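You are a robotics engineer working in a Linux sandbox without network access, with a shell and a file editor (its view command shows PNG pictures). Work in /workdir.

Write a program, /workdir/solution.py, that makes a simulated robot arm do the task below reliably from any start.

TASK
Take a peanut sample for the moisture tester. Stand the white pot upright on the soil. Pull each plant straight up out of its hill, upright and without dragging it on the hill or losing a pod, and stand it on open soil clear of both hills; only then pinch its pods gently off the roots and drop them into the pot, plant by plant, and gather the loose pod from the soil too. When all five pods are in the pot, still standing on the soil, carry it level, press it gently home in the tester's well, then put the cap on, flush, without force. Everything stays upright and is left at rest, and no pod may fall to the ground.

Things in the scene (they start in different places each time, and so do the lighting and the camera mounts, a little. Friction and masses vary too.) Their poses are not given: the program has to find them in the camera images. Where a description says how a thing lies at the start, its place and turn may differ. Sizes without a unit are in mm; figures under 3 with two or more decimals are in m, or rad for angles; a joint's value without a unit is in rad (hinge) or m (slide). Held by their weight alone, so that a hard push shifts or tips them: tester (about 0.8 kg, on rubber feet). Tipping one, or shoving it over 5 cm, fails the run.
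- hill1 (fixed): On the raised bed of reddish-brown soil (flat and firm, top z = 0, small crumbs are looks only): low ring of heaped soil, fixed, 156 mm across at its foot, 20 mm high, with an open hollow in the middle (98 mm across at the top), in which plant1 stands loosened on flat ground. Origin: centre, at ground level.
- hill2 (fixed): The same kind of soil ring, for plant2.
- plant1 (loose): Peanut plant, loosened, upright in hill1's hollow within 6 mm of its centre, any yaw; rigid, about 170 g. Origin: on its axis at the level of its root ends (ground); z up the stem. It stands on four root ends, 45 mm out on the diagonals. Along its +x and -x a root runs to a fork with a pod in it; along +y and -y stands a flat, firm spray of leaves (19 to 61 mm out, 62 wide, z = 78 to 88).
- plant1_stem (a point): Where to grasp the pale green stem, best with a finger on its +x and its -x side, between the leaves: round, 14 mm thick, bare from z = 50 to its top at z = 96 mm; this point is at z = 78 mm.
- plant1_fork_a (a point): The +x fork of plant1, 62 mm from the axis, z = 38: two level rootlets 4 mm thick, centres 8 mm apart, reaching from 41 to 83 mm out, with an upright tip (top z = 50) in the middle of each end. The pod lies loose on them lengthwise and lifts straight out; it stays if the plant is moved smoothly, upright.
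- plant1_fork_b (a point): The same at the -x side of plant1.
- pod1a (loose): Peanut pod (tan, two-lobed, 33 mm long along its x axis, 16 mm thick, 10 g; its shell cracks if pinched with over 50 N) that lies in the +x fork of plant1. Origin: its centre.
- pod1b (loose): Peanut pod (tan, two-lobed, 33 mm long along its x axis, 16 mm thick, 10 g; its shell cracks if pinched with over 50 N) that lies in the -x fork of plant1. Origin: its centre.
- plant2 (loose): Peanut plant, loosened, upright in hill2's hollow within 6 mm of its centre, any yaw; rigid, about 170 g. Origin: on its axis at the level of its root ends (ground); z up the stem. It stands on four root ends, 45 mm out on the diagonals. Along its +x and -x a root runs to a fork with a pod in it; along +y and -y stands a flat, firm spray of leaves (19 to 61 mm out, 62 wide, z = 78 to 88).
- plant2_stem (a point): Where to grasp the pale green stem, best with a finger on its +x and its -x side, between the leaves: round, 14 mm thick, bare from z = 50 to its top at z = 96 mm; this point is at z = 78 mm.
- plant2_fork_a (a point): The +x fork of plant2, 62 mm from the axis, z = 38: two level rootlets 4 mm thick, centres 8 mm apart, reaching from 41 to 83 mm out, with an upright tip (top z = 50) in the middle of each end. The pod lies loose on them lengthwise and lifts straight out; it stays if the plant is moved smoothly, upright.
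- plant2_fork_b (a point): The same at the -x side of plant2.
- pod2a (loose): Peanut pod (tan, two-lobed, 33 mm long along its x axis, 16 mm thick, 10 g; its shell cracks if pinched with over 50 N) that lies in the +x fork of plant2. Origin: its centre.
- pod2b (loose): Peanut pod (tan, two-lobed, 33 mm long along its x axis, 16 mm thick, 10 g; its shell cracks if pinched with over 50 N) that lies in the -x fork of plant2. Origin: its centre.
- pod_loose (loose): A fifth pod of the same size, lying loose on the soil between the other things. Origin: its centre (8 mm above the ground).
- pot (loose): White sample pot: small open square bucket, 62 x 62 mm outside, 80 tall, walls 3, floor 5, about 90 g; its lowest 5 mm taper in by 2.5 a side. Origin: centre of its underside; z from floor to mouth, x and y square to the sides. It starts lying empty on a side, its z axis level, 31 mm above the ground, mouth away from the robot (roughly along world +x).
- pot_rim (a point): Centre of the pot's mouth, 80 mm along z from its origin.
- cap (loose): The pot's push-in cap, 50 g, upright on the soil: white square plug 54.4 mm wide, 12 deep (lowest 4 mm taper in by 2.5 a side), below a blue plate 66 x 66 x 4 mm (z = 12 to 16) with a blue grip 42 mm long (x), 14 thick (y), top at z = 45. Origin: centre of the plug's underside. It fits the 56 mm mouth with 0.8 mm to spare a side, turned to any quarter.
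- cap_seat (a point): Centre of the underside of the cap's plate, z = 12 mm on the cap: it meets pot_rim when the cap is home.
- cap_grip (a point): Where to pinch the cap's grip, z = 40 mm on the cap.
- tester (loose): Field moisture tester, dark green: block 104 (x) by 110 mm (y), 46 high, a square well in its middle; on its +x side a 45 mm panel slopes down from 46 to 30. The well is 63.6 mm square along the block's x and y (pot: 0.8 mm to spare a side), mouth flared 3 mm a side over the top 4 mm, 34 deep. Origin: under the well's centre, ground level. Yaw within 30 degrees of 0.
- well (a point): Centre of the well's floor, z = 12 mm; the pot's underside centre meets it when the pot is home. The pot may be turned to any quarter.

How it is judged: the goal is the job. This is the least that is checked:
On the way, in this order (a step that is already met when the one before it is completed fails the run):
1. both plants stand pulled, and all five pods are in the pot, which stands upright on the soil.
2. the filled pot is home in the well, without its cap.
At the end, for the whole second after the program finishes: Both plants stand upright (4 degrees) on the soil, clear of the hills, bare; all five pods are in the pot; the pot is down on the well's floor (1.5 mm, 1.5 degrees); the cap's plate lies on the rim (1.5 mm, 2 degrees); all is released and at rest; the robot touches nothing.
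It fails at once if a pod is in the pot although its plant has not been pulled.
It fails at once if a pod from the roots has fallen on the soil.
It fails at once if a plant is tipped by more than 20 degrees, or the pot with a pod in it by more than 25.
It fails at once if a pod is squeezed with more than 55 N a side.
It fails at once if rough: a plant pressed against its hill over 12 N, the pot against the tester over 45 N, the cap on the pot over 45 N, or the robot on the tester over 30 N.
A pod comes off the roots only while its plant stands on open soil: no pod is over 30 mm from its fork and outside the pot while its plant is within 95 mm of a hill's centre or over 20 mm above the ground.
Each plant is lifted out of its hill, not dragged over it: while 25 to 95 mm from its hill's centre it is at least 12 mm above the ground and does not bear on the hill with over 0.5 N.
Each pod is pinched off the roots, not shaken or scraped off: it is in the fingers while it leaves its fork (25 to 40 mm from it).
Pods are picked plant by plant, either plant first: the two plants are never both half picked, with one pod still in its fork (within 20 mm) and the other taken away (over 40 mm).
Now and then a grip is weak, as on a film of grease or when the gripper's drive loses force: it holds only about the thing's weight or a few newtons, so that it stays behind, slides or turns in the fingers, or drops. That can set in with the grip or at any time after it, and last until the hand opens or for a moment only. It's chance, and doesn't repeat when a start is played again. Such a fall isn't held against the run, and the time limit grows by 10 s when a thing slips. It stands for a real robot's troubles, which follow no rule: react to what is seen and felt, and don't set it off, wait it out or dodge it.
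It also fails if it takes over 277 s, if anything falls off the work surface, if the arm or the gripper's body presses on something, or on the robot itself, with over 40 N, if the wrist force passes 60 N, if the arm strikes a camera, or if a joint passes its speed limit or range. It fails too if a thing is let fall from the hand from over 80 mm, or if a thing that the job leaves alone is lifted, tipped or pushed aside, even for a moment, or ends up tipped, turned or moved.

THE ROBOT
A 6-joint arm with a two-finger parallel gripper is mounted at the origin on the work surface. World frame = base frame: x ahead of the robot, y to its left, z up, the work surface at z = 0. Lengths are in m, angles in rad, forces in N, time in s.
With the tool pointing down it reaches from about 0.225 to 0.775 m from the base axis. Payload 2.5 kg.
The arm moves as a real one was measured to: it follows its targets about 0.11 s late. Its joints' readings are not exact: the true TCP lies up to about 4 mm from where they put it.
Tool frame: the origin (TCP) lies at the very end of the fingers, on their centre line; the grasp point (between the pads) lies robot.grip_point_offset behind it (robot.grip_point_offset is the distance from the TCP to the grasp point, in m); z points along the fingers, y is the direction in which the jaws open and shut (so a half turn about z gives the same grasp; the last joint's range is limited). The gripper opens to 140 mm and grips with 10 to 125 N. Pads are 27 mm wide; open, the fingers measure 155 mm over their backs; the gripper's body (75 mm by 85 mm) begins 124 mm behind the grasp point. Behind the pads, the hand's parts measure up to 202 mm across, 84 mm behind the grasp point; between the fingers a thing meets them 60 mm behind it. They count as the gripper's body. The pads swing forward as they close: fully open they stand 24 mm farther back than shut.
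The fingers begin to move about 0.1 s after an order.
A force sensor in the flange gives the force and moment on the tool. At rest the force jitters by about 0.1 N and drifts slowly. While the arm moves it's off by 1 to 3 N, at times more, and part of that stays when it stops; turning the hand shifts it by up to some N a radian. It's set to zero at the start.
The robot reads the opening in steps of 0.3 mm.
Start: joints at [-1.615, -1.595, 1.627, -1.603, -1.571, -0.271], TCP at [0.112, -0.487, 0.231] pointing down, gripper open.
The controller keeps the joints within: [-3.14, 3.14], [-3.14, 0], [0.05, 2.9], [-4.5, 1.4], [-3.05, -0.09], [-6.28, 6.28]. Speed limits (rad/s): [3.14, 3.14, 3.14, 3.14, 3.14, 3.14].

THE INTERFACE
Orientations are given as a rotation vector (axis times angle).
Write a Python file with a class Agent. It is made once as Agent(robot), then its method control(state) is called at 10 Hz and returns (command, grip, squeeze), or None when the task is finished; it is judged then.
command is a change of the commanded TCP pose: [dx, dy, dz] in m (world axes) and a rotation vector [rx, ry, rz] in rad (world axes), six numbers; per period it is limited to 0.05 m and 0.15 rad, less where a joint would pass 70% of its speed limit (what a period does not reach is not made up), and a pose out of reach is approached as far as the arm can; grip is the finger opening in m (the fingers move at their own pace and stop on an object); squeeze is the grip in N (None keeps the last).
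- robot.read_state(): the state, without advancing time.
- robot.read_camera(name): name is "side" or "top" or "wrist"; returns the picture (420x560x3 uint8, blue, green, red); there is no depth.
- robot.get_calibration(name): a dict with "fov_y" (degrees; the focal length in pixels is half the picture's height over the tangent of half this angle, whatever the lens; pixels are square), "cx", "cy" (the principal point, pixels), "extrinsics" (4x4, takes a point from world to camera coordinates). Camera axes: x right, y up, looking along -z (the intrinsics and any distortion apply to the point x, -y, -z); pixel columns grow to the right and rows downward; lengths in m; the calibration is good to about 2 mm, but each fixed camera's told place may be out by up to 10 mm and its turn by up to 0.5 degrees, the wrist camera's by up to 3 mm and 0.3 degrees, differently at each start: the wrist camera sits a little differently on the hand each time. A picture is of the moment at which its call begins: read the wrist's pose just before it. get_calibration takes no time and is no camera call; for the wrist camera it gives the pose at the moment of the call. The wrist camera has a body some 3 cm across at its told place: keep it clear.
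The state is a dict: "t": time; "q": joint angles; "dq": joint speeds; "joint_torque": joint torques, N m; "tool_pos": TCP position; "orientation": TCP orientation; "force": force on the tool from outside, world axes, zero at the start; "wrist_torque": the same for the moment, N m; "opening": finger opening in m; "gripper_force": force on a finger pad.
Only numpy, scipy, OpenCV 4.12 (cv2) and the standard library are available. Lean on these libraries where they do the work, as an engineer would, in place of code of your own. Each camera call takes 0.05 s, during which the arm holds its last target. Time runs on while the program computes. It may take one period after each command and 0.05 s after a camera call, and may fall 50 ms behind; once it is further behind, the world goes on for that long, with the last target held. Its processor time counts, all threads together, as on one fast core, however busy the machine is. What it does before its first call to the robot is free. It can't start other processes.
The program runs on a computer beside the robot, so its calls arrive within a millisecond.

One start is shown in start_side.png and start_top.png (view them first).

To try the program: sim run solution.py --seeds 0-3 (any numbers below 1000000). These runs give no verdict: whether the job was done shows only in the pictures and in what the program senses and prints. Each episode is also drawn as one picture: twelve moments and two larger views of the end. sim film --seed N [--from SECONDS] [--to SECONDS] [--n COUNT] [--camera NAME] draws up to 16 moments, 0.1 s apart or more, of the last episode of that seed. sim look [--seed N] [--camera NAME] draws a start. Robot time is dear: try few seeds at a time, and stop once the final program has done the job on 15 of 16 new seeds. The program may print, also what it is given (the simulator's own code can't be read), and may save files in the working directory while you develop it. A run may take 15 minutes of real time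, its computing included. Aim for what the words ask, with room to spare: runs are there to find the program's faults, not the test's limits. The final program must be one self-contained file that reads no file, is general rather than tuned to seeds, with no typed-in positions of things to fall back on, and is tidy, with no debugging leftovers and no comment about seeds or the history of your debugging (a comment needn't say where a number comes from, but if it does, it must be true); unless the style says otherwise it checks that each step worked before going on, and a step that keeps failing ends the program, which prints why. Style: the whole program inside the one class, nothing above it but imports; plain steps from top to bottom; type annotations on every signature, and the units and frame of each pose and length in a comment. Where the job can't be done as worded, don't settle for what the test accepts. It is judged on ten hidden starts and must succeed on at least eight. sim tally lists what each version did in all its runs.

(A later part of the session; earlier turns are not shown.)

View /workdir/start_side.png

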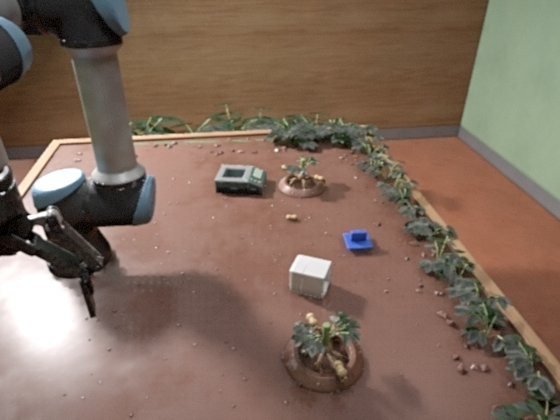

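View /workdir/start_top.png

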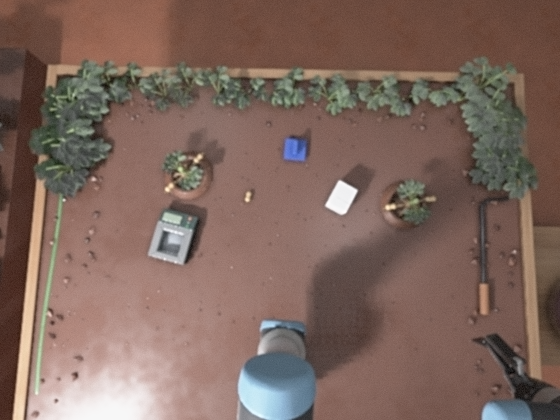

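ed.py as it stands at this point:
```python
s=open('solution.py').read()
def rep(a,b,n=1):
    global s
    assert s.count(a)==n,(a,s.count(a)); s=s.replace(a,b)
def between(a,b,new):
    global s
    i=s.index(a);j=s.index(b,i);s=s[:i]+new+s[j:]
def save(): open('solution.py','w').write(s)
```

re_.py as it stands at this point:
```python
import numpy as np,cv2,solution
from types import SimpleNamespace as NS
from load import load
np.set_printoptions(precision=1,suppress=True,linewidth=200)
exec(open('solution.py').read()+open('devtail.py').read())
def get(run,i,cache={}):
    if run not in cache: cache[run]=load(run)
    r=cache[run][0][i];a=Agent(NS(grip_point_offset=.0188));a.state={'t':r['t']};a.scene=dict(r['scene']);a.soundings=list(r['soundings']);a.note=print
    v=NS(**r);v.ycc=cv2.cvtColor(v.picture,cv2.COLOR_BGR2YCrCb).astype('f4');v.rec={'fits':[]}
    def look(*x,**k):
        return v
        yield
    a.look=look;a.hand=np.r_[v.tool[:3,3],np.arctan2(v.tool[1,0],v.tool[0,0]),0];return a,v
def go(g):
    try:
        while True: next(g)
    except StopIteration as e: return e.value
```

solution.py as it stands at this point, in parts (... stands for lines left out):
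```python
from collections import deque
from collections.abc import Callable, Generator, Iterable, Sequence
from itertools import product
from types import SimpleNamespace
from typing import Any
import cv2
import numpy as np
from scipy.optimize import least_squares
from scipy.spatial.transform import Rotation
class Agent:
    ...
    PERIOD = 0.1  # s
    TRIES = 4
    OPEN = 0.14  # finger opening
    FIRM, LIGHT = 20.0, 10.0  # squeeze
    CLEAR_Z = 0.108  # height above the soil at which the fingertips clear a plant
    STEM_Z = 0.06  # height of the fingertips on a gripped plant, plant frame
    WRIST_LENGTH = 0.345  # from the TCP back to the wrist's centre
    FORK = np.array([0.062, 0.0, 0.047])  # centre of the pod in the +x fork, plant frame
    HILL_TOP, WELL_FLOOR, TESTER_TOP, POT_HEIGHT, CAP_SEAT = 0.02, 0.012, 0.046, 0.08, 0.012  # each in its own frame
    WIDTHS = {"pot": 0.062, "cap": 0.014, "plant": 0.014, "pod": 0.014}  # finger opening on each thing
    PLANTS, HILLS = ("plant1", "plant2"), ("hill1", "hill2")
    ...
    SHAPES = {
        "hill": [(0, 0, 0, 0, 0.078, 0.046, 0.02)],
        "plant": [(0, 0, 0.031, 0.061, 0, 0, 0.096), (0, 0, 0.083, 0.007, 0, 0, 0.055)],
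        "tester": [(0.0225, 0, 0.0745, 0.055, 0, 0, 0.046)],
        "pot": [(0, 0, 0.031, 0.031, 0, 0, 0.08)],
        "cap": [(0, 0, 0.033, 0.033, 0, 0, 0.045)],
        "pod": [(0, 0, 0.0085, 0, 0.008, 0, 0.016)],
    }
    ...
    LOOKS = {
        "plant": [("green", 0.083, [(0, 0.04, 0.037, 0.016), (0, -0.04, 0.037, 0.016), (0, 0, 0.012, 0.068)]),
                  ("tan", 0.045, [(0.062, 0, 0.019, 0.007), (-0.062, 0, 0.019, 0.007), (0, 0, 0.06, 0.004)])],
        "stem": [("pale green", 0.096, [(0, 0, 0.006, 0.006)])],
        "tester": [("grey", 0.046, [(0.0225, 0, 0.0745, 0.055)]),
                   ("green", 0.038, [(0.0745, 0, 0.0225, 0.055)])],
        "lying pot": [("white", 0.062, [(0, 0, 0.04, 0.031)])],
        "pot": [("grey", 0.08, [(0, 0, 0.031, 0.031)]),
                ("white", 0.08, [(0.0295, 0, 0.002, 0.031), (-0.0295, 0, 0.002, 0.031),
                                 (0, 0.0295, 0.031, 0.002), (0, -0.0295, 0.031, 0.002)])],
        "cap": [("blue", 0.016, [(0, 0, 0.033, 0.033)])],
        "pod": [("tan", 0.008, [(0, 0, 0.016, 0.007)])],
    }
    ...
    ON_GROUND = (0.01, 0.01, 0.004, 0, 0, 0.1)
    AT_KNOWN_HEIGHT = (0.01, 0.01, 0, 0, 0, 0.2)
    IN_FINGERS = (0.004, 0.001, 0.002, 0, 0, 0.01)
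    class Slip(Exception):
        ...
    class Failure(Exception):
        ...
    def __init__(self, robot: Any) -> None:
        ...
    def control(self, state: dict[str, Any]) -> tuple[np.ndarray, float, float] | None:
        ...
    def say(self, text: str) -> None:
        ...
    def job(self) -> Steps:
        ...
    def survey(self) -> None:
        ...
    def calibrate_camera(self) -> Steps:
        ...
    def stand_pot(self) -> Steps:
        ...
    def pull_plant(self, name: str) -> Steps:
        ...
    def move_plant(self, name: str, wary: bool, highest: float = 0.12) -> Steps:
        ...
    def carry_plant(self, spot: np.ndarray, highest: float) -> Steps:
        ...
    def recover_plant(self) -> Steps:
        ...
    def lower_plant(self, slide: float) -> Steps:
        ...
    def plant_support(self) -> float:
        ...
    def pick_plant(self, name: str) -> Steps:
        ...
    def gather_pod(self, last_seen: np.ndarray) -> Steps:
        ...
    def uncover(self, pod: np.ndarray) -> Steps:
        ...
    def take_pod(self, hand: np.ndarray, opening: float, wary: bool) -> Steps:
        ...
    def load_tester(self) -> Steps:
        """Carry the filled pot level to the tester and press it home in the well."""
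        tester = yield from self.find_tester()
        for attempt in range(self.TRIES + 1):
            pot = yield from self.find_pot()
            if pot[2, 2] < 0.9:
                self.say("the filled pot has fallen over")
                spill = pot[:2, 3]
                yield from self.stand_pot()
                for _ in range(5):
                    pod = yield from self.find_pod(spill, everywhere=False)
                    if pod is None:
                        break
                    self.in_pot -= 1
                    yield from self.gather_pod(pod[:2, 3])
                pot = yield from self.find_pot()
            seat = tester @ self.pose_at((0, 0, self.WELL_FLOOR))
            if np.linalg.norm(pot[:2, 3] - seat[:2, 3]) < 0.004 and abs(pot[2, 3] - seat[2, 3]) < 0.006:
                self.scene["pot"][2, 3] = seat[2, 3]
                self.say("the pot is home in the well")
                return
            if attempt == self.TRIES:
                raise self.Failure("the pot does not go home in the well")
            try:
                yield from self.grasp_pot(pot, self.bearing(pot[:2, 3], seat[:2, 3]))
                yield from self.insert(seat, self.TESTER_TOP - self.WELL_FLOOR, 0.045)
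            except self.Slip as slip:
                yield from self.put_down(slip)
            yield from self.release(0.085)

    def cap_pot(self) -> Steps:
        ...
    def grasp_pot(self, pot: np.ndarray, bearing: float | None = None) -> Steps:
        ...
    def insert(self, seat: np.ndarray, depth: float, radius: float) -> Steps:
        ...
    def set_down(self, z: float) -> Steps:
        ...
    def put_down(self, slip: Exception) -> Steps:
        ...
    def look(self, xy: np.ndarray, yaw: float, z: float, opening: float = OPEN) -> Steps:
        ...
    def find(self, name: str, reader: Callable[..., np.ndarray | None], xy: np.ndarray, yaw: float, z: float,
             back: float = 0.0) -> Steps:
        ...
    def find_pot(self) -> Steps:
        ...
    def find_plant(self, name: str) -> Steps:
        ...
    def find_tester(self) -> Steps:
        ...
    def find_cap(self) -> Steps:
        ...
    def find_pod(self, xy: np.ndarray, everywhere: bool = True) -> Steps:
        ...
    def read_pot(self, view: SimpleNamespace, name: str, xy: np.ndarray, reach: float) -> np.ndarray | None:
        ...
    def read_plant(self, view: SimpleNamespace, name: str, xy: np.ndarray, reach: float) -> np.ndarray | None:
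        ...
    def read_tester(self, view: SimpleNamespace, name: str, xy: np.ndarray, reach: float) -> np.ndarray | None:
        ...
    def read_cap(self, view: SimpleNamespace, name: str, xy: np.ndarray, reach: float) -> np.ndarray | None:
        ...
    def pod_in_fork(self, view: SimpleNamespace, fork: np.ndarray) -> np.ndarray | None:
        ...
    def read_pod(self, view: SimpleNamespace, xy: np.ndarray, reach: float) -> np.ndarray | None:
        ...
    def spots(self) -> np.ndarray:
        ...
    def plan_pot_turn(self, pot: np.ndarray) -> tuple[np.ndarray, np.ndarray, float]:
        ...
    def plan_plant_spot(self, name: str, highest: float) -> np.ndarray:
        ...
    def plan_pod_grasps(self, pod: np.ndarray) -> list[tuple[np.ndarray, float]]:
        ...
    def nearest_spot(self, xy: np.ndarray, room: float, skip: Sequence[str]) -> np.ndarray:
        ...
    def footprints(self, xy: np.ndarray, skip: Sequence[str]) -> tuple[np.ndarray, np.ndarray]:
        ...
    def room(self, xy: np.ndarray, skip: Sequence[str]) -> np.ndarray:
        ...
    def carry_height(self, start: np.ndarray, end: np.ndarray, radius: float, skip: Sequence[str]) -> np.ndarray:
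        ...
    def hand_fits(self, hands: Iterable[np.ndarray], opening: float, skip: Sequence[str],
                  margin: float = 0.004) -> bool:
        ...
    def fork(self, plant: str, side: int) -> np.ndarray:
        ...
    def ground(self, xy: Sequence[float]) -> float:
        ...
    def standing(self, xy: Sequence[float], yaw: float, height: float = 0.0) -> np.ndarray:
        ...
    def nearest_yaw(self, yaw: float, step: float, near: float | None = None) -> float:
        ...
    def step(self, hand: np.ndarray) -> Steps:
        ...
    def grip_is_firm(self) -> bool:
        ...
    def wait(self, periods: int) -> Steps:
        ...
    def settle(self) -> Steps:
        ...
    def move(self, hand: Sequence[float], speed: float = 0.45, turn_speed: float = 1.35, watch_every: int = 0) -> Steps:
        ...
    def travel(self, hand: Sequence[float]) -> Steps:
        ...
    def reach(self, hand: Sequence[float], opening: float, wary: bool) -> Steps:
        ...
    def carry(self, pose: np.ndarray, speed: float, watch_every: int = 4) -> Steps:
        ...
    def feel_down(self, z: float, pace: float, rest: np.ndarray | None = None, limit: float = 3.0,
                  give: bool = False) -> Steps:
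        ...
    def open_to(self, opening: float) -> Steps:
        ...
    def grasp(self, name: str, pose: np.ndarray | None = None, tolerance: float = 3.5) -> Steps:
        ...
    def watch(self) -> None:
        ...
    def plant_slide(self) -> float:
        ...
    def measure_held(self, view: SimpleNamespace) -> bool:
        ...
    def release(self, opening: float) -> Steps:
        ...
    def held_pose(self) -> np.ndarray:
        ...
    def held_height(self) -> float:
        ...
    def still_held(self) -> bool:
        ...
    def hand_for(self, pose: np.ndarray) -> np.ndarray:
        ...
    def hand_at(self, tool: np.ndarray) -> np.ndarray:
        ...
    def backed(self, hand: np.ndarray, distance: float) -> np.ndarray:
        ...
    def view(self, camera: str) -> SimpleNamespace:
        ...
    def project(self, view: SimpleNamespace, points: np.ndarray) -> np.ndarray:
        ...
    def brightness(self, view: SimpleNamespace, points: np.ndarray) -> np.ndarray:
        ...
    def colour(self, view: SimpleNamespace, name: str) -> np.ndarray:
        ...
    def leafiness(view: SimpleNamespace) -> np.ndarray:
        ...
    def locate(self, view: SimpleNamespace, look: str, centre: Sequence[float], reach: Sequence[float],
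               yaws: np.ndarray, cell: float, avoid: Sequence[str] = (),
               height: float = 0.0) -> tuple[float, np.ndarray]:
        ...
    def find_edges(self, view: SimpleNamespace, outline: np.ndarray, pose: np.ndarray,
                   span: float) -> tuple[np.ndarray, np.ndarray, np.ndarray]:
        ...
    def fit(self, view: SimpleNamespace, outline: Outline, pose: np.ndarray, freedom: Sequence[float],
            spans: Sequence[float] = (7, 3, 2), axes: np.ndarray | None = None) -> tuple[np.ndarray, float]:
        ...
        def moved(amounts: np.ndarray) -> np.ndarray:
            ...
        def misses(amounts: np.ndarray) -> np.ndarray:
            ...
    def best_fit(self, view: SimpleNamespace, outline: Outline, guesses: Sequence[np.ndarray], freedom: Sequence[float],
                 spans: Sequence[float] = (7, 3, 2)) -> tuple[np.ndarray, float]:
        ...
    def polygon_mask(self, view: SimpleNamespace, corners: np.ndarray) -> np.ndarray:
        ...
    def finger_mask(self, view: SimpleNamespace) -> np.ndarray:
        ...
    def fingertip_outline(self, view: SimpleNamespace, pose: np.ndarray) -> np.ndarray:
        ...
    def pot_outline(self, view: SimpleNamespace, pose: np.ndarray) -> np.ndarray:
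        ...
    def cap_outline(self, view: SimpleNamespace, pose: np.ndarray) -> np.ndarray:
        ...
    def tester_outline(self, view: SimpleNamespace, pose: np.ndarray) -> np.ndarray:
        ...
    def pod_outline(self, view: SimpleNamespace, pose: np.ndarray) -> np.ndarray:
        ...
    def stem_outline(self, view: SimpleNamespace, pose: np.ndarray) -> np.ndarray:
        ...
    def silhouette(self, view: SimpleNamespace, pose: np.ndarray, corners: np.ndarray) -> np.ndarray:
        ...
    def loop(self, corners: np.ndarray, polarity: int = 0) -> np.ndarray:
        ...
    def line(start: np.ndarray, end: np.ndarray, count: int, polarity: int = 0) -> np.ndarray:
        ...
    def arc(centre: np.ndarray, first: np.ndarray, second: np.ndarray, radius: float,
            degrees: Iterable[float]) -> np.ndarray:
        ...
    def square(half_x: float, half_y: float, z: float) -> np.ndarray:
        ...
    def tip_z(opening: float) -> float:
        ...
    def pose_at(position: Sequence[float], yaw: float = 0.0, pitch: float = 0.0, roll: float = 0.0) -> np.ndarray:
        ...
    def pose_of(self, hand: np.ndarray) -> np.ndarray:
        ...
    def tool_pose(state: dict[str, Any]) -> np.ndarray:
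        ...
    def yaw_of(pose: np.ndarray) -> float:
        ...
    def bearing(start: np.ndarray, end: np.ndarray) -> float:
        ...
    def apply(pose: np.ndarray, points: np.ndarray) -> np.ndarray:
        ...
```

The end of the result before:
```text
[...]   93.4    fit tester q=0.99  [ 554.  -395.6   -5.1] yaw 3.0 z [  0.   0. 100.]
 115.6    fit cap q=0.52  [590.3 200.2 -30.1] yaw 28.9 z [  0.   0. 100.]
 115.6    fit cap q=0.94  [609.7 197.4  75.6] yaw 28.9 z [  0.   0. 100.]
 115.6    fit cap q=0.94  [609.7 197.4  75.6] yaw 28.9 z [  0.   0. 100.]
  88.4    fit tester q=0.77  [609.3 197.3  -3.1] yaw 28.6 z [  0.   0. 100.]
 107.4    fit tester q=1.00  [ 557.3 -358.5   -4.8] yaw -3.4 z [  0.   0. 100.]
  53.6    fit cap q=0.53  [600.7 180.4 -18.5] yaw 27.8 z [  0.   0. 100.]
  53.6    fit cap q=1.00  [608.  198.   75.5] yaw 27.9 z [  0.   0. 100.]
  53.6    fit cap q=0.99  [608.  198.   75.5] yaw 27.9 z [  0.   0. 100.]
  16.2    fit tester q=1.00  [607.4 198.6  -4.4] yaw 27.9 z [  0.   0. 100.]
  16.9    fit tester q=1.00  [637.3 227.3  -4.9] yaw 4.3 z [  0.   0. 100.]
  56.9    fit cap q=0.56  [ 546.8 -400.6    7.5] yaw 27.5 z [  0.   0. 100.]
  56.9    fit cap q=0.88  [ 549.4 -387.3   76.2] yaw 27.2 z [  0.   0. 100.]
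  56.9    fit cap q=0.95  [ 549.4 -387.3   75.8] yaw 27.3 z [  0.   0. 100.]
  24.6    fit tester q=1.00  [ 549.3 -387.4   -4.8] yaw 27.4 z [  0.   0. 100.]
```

```bash
cd /workdir && python3 - <<'P'
from ed import *
rep('abs(pot[2, 3] - seat[2, 3]) < 0.006','abs(pot[2, 3] - seat[2, 3]) < 0.004')
save()
P
awk 'length>120' solution.py; time sim run solution.py --seeds 104,105,108,109 2>&1 | tee f108.txt
```

```text
seed 104: ran (124.91 s, 2.91 s of it while the program computed)
  peaks (forces smoothed over 0.04 s; joint_speed as a share of its limit): {'wrist_N': 10.39, 'joint_speed': 0.42}
  printed:
      17.1 s  the pot stands upright
      27.0 s  pod 1 is in the pot
      45.5 s  plant1 stands on open soil
      55.9 s  pod 2 is in the pot
      66.1 s  pod 3 is in the pot
      79.9 s  plant2 stands on open soil
      88.2 s  pod 4 is in the pot
      95.2 s  pod 5 is in the pot
     108.5 s  the pot is home in the well
     123.6 s  the cap is on
     123.6 s  done: five pods in the capped pot, home in the tester
seed 105: ran (117.74 s, 2.54 s of it while the program computed)
  peaks (forces smoothed over 0.04 s; joint_speed as a share of its limit): {'wrist_N': 10.06, 'joint_speed': 0.5}
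  printed:
      14.7 s  the pot stands upright
      24.3 s  pod 1 is in the pot
      38.6 s  plant2 stands on open soil
      48.4 s  pod 2 is in the pot
      57.7 s  pod 3 is in the pot
      73.1 s  plant1 stands on open soil
      81.8 s  pod 4 is in the pot
      88.8 s  pod 5 is in the pot
     102.5 s  the pot is home in the well
     116.3 s  the cap is on
     116.3 s  done: five pods in the capped pot, home in the tester
seed 108: ran (127.82 s, 3.92 s of it while the program computed)
  peaks (forces smoothed over 0.04 s; joint_speed as a share of its limit): {'wrist_N': 10.98, 'joint_speed': 0.42}
  printed:
      17.7 s  the pot stands upright
      28.1 s  pod 1 is in the pot
      46.1 s  plant2 stands on open soil
      56.4 s  pod 2 is in the pot
      66.1 s  pod 3 is in the pot
      81.0 s  plant1 stands on open soil
      89.5 s  pod 4 is in the pot
      96.1 s  pod 5 is in the pot
     111.6 s  the pot is home in the well
     126.4 s  the cap is on
     126.4 s  done: five pods in the capped pot, home in the tester
seed 109: ran (111.99 s, 3.49 s of it while the program computed)
  peaks (forces smoothed over 0.04 s; joint_speed as a share of its limit): {'wrist_N': 8.29, 'joint_speed': 0.46}
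  printed:
      15.9 s  the pot stands upright
      24.2 s  pod 1 is in the pot
      38.7 s  plant2 stands on open soil
      47.6 s  pod 2 is in the pot
      55.2 s  pod 3 is in the pot
      68.5 s  plant1 stands on open soil
      77.0 s  pod 4 is in the pot
      83.4 s  pod 5 is in the pot
      98.1 s  the pot is home in the well
     110.6 s  the cap is on
     110.6 s  done: five pods in the capped pot, home in the tester
seed 104 drawn, picture: /workdir/pics/film_80_104.png
seed 105 drawn, picture: /workdir/pics/film_80_105.png
seed 108 drawn, picture: /workdir/pics/film_80_108.png
seed 109 drawn, picture: /workdir/pics/film_80_109.png
4 run

real	5m41.639s
user	0m0.059s
sys	0m0.045s
```

```bash
cd /workdir && cat > ends.py <<'P'
import sys,glob,cv2,numpy as np,os
I=[]
for s in sys.argv[1:]:
    im=cv2.imread(max(glob.glob(f'pics/film_*_{s}.png'),key=os.path.getmtime))
    r=np.hstack([cv2.resize(im[450:675,900:],(600,450),interpolation=cv2.INTER_CUBIC),im[675:1125]]);cv2.putText(r,s,(10,60),0,1.2,(0,255,255),3);I.append(r)
cv2.imwrite('m.png',np.vstack(I))
P
python3 ends.py 104 105 108 109; time sim run solution.py --seeds 110-113 2>&1 | tee f110.txt
```

View /workdir/m.png

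```text
seed 110: ran (123.96 s, 2.71 s of it while the program computed)
  peaks (forces smoothed over 0.04 s; joint_speed as a share of its limit): {'wrist_N': 11.45, 'joint_speed': 0.42}
  printed:
      15.5 s  the pot stands upright
      23.9 s  pod 1 is in the pot
      37.4 s  plant2 stands on open soil
      39.9 s  a pod of plant2 has fallen; searching for it
      54.3 s  pod 2 is in the pot
      63.3 s  pod 3 is in the pot
      77.0 s  plant1 stands on open soil
      85.6 s  pod 4 is in the pot
      92.4 s  pod 5 is in the pot
     105.7 s  the pot is home in the well
     110.6 s  the grip on cap has gone weak; putting it down to start again
     122.6 s  the cap is on
     122.6 s  done: five pods in the capped pot, home in the tester
seed 111: ran (126.72 s, 4.33 s of it while the program computed)
  peaks (forces smoothed over 0.04 s; joint_speed as a share of its limit): {'wrist_N': 12.74, 'joint_speed': 0.41}
  printed:
       7.7 s  the grip on pot has gone weak; putting it down to start again
      25.1 s  the pot stands upright
      33.7 s  pod 1 is in the pot
      48.5 s  plant2 stands on open soil
      57.7 s  pod 2 is in the pot
      66.1 s  pod 3 is in the pot
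      75.2 s  plant1 has slipped in the fingers
      82.4 s  plant1 stands on open soil
      90.3 s  pod 4 is in the pot
      96.8 s  pod 5 is in the pot
     111.8 s  the pot is home in the well
     125.4 s  the cap is on
     125.4 s  done: five pods in the capped pot, home in the tester
seed 112: ran (131.12 s, 2.67 s of it while the program computed)
  peaks (forces smoothed over 0.04 s; joint_speed as a share of its limit): {'wrist_N': 9.88, 'joint_speed': 0.42}
  printed:
      15.3 s  the pot stands upright
      23.7 s  pod 1 is in the pot
      36.0 s  plant2 has slipped in the fingers
      41.7 s  plant2 stands on open soil
      52.0 s  pod 2 is in the pot
      56.8 s  pod has left the fingers
      60.7 s  pod has left the fingers
      69.4 s  pod 3 is in the pot
      86.0 s  plant1 stands on open soil
      94.9 s  pod 4 is in the pot
     102.2 s  pod 5 is in the pot
     114.8 s  the pot is home in the well
     129.8 s  the cap is on
     129.8 s  done: five pods in the capped pot, home in the tester
seed 113: ran (114.53 s, 2.43 s of it while the program computed)
  peaks (forces smoothed over 0.04 s; joint_speed as a share of its limit): {'wrist_N': 10.34, 'joint_speed': 0.49}
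  printed:
      15.1 s  the pot stands upright
      23.1 s  pod 1 is in the pot
      38.4 s  plant2 stands on open soil
      47.0 s  pod 2 is in the pot
      54.2 s  pod 3 is in the pot
      70.0 s  plant1 stands on open soil
      77.9 s  pod 4 is in the pot
      84.5 s  pod 5 is in the pot
     101.5 s  the pot is home in the well
     113.1 s  the cap is on
     113.1 s  done: five pods in the capped pot, home in the tester
seed 110 drawn, picture: /workdir/pics/film_84_110.png
seed 111 drawn, picture: /workdir/pics/film_84_111.png
seed 112 drawn, picture: /workdir/pics/film_84_112.png
seed 113 drawn, picture: /workdir/pics/film_84_113.png
4 run

real	6m57.401s
user	0m0.060s
sys	0m0.025s
```

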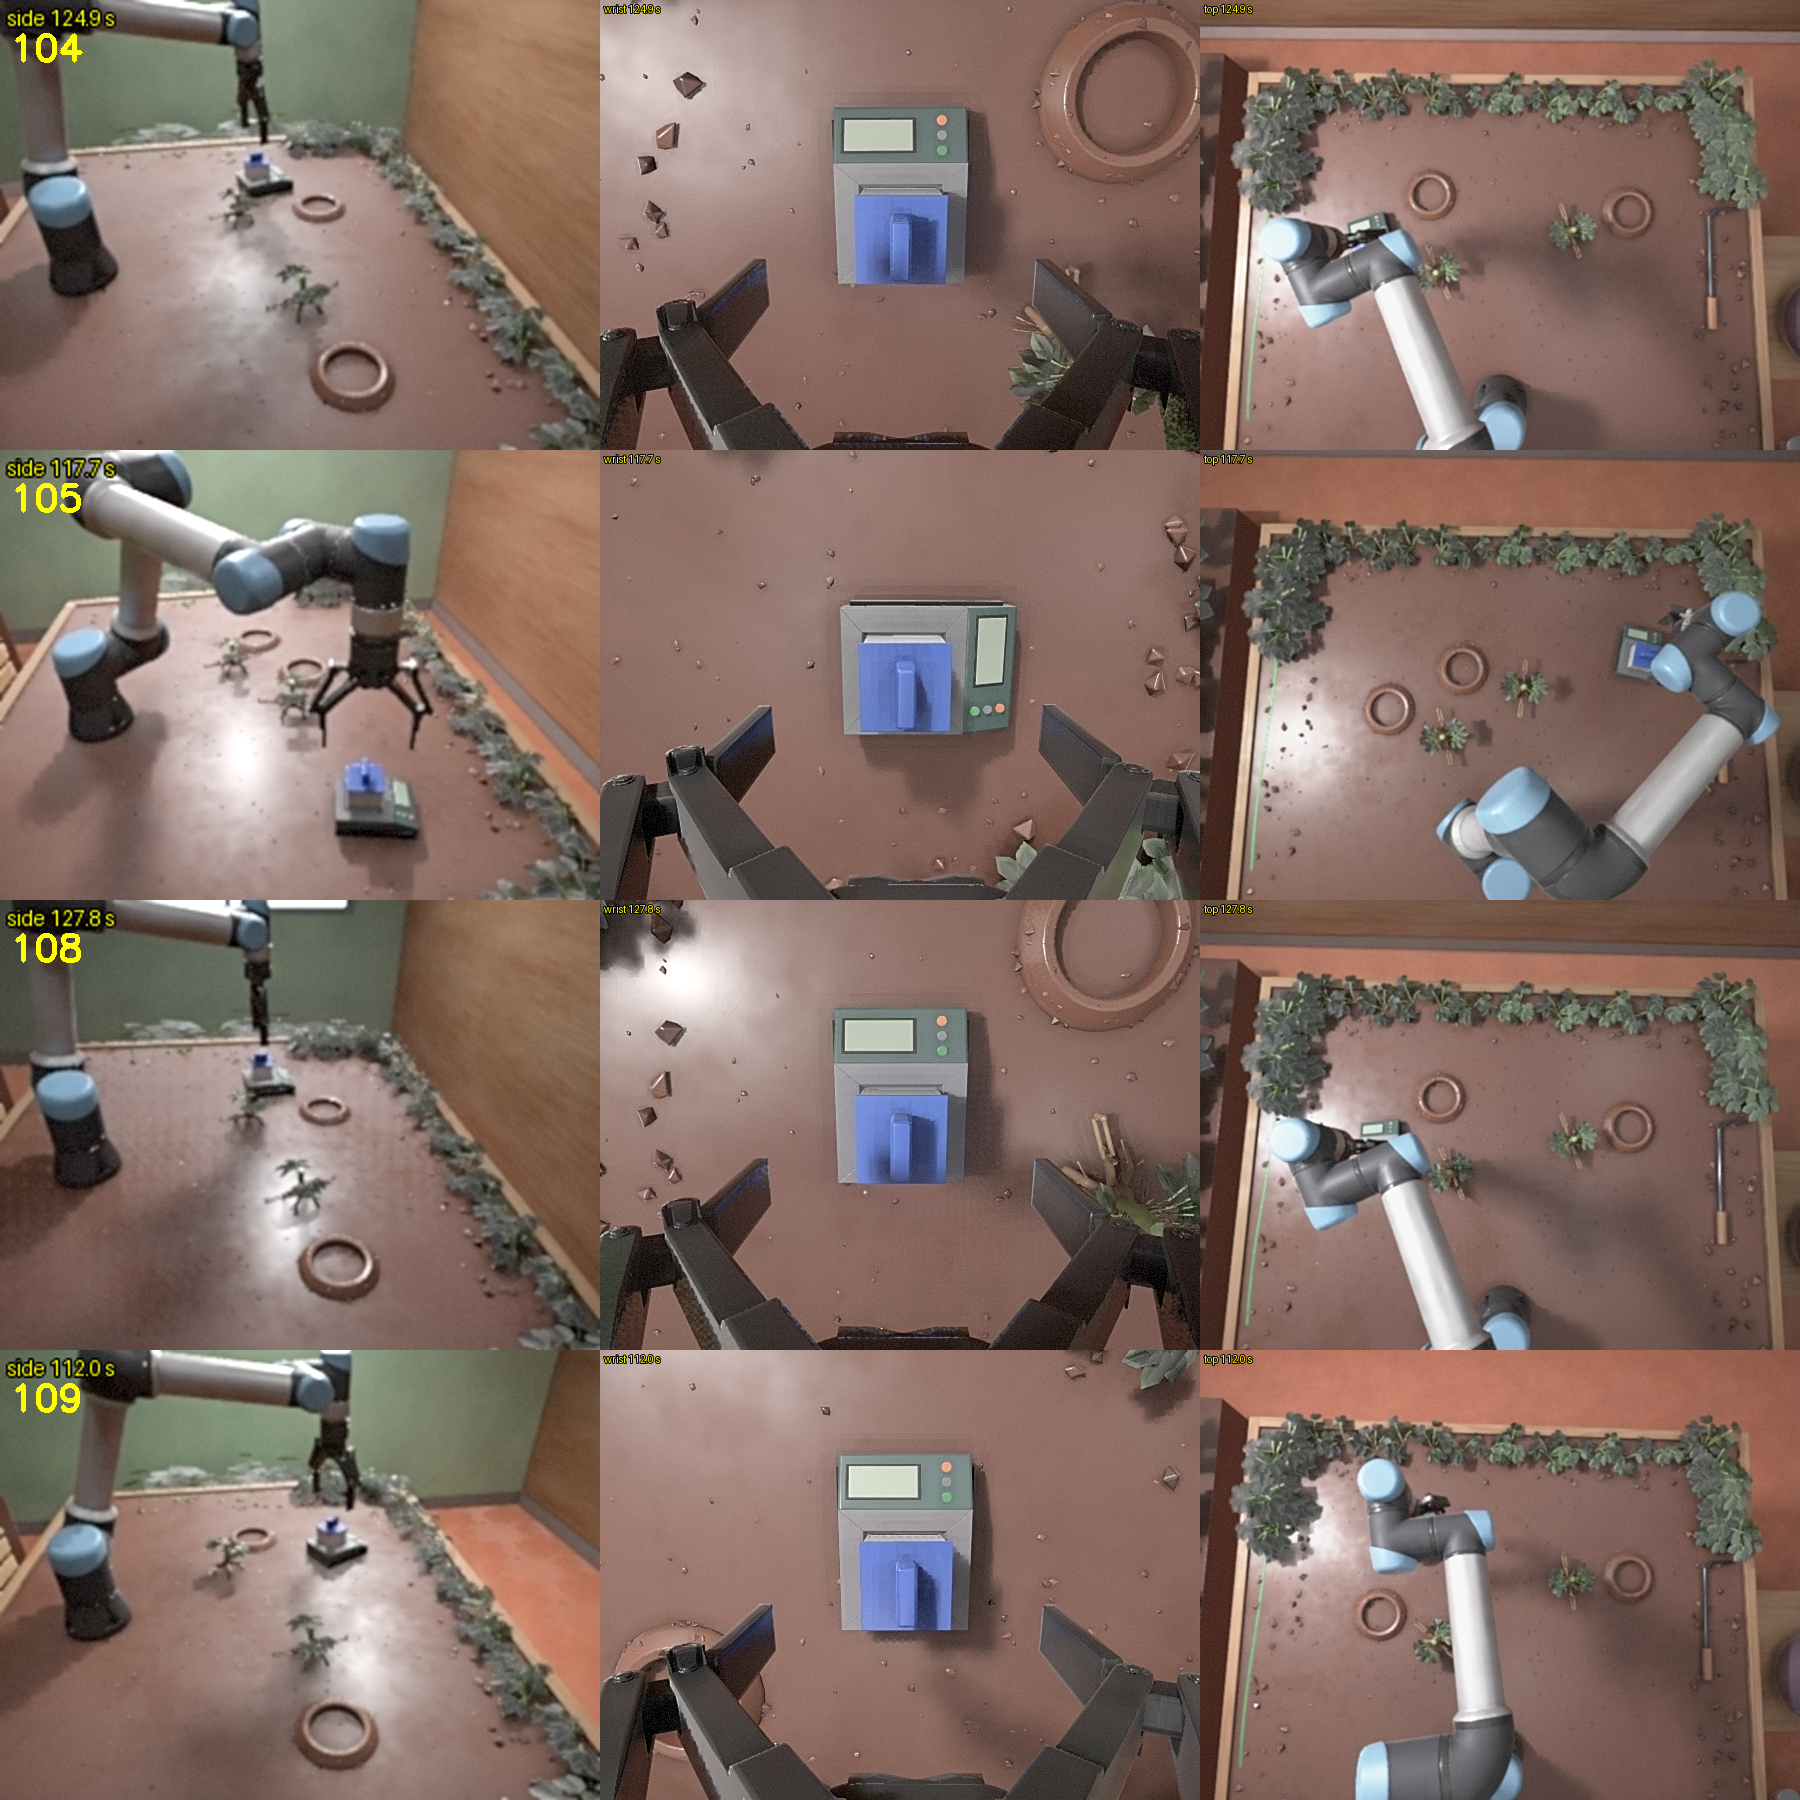

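```bash
cd /workdir && sim film --seed 110 --from 28 --to 53 --n 16 --camera wrist; sim film --seed 112 --from 55 --to 62.5 --n 16 --camera wrist
```

```text
picture: /workdir/pics/part_7_110.png
picture: /workdir/pics/part_8_112.png
```

View /workdir/pics/part_7_110.png

View /workdir/pics/part_8_112.png

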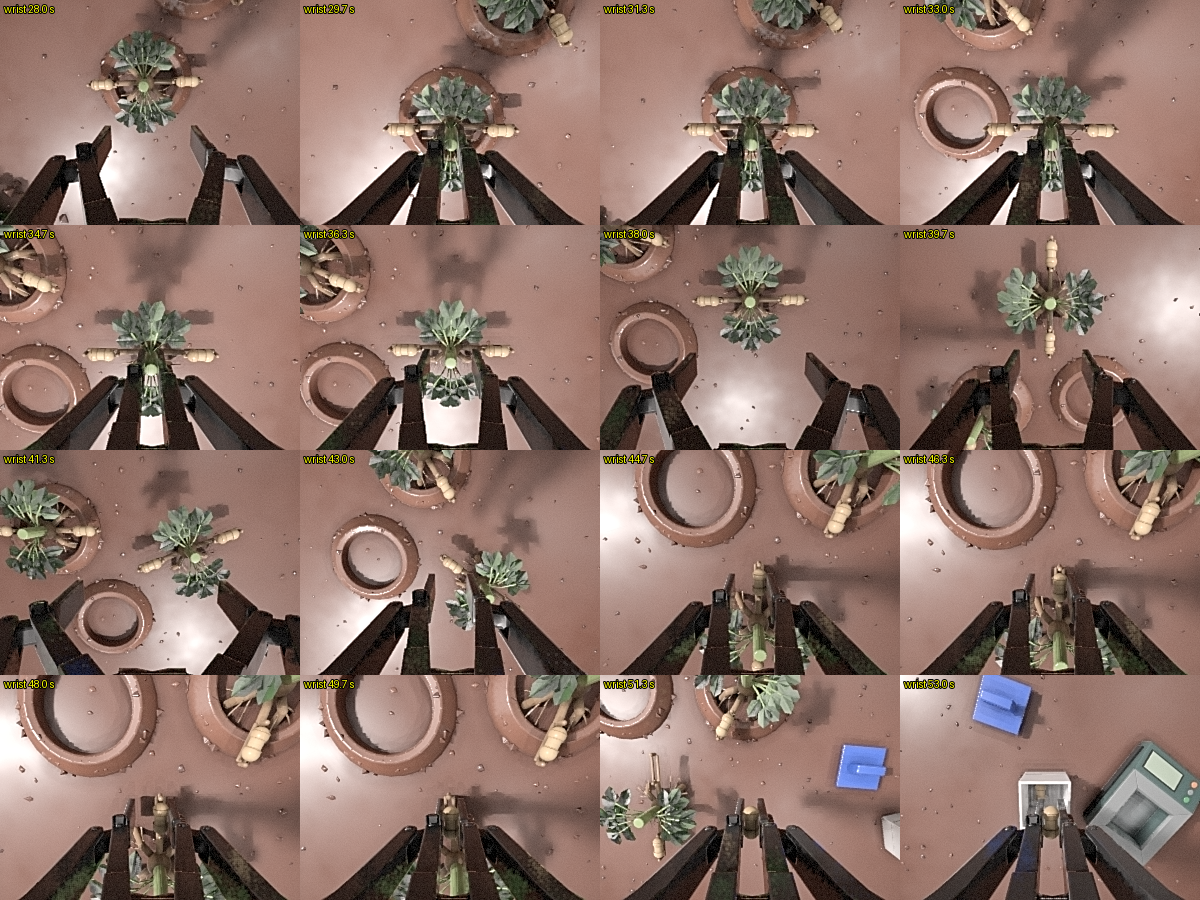

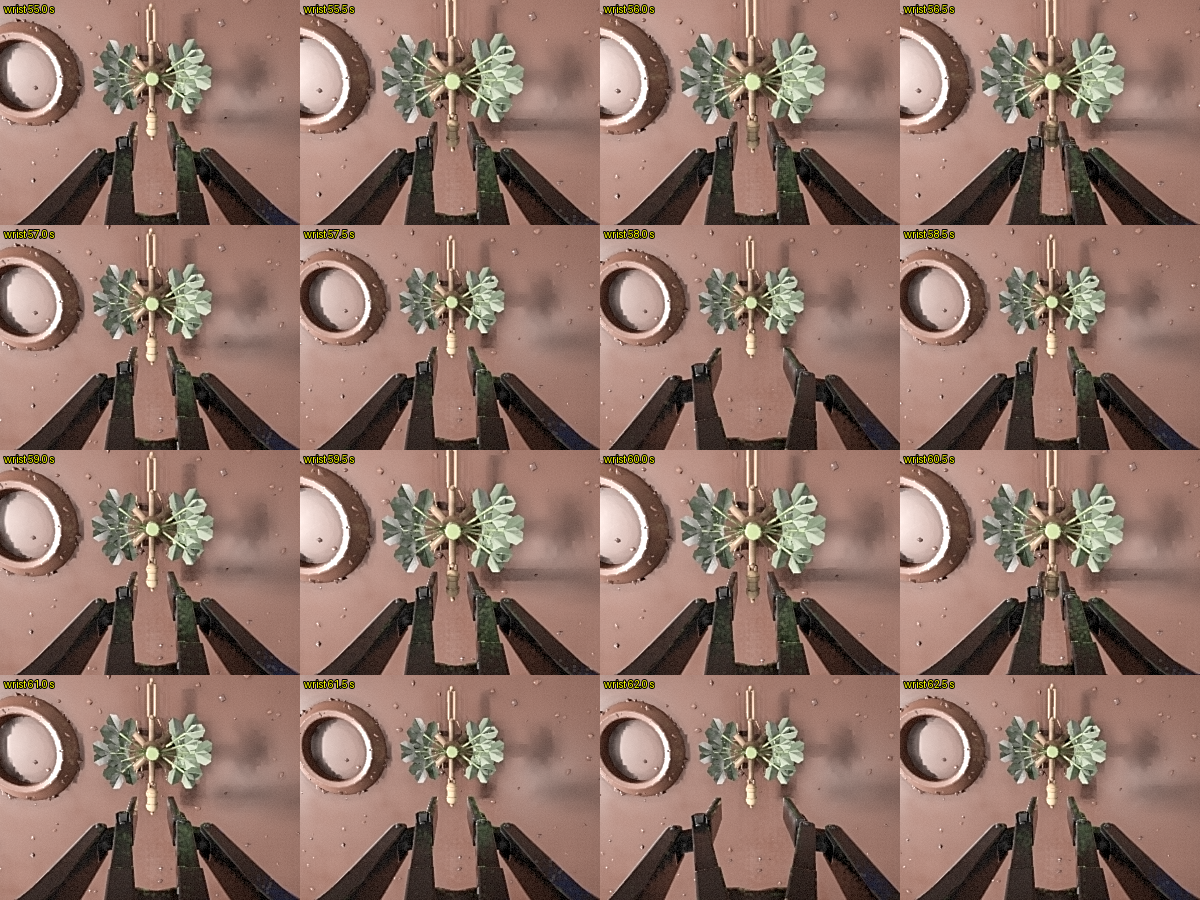

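```bash
cd /workdir && sim film --seed 110 --from 39.8 --to 39.9 --n 1 --camera wrist; cat > pk.py <<'P'
from re_ import *
import re
for run in "2 3 4 5 0 6 7 8 9 10 11 12 1".split():
    V,L,T=load(run);o=[]
    for i,r in enumerate(V):
        F=[f for f in r['fits'] if f[2]=='pod_outline']
        if F and abs(r['opening']-.07)<.01:
            k=[j for j,t in enumerate(T) if t.endswith(f'view {i}')][0]
            o.append(f"{i}:{T[k+1].split()[3]}/{F[0][1]:.2f}")
    print(run,*o)
P
python3 pk.py
```

```text
picture: /workdir/pics/part_9_110.png
2 36:0.83/0.85 37:0.82/0.83 58:0.85/0.98 59:0.83/0.96
3 34:0.80/0.70 35:0.83/0.85 54:0.84/0.89 55:0.85/0.93
4 32:0.82/0.85 33:0.80/0.80 56:0.85/0.85 57:0.82/0.67
5 35:0.84/0.70 36:0.87/0.89 56:0.85/0.96 57:0.86/0.96 58:0.86/0.70
0 52:0.86/0.80 53:0.29/0.28
6 59:0.86/0.91 60:0.26/0.39 81:0.84/0.72 82:0.85/0.85
7 56:0.85/0.80 57:0.23/0.30 76:0.79/0.65
8 38:0.85/0.76 39:0.83/0.78
9 37:0.84/0.65 38:0.31/0.43 41:0.86/0.85 65:0.81/0.61 66:0.86/0.57
10
11 46:0.85/0.67 47:0.83/0.72 72:0.84/0.87 73:0.81/0.85
12
1 21:0.82/0.76 22:0.85/0.72 39:0.84/0.78 40:0.84/0.80
```

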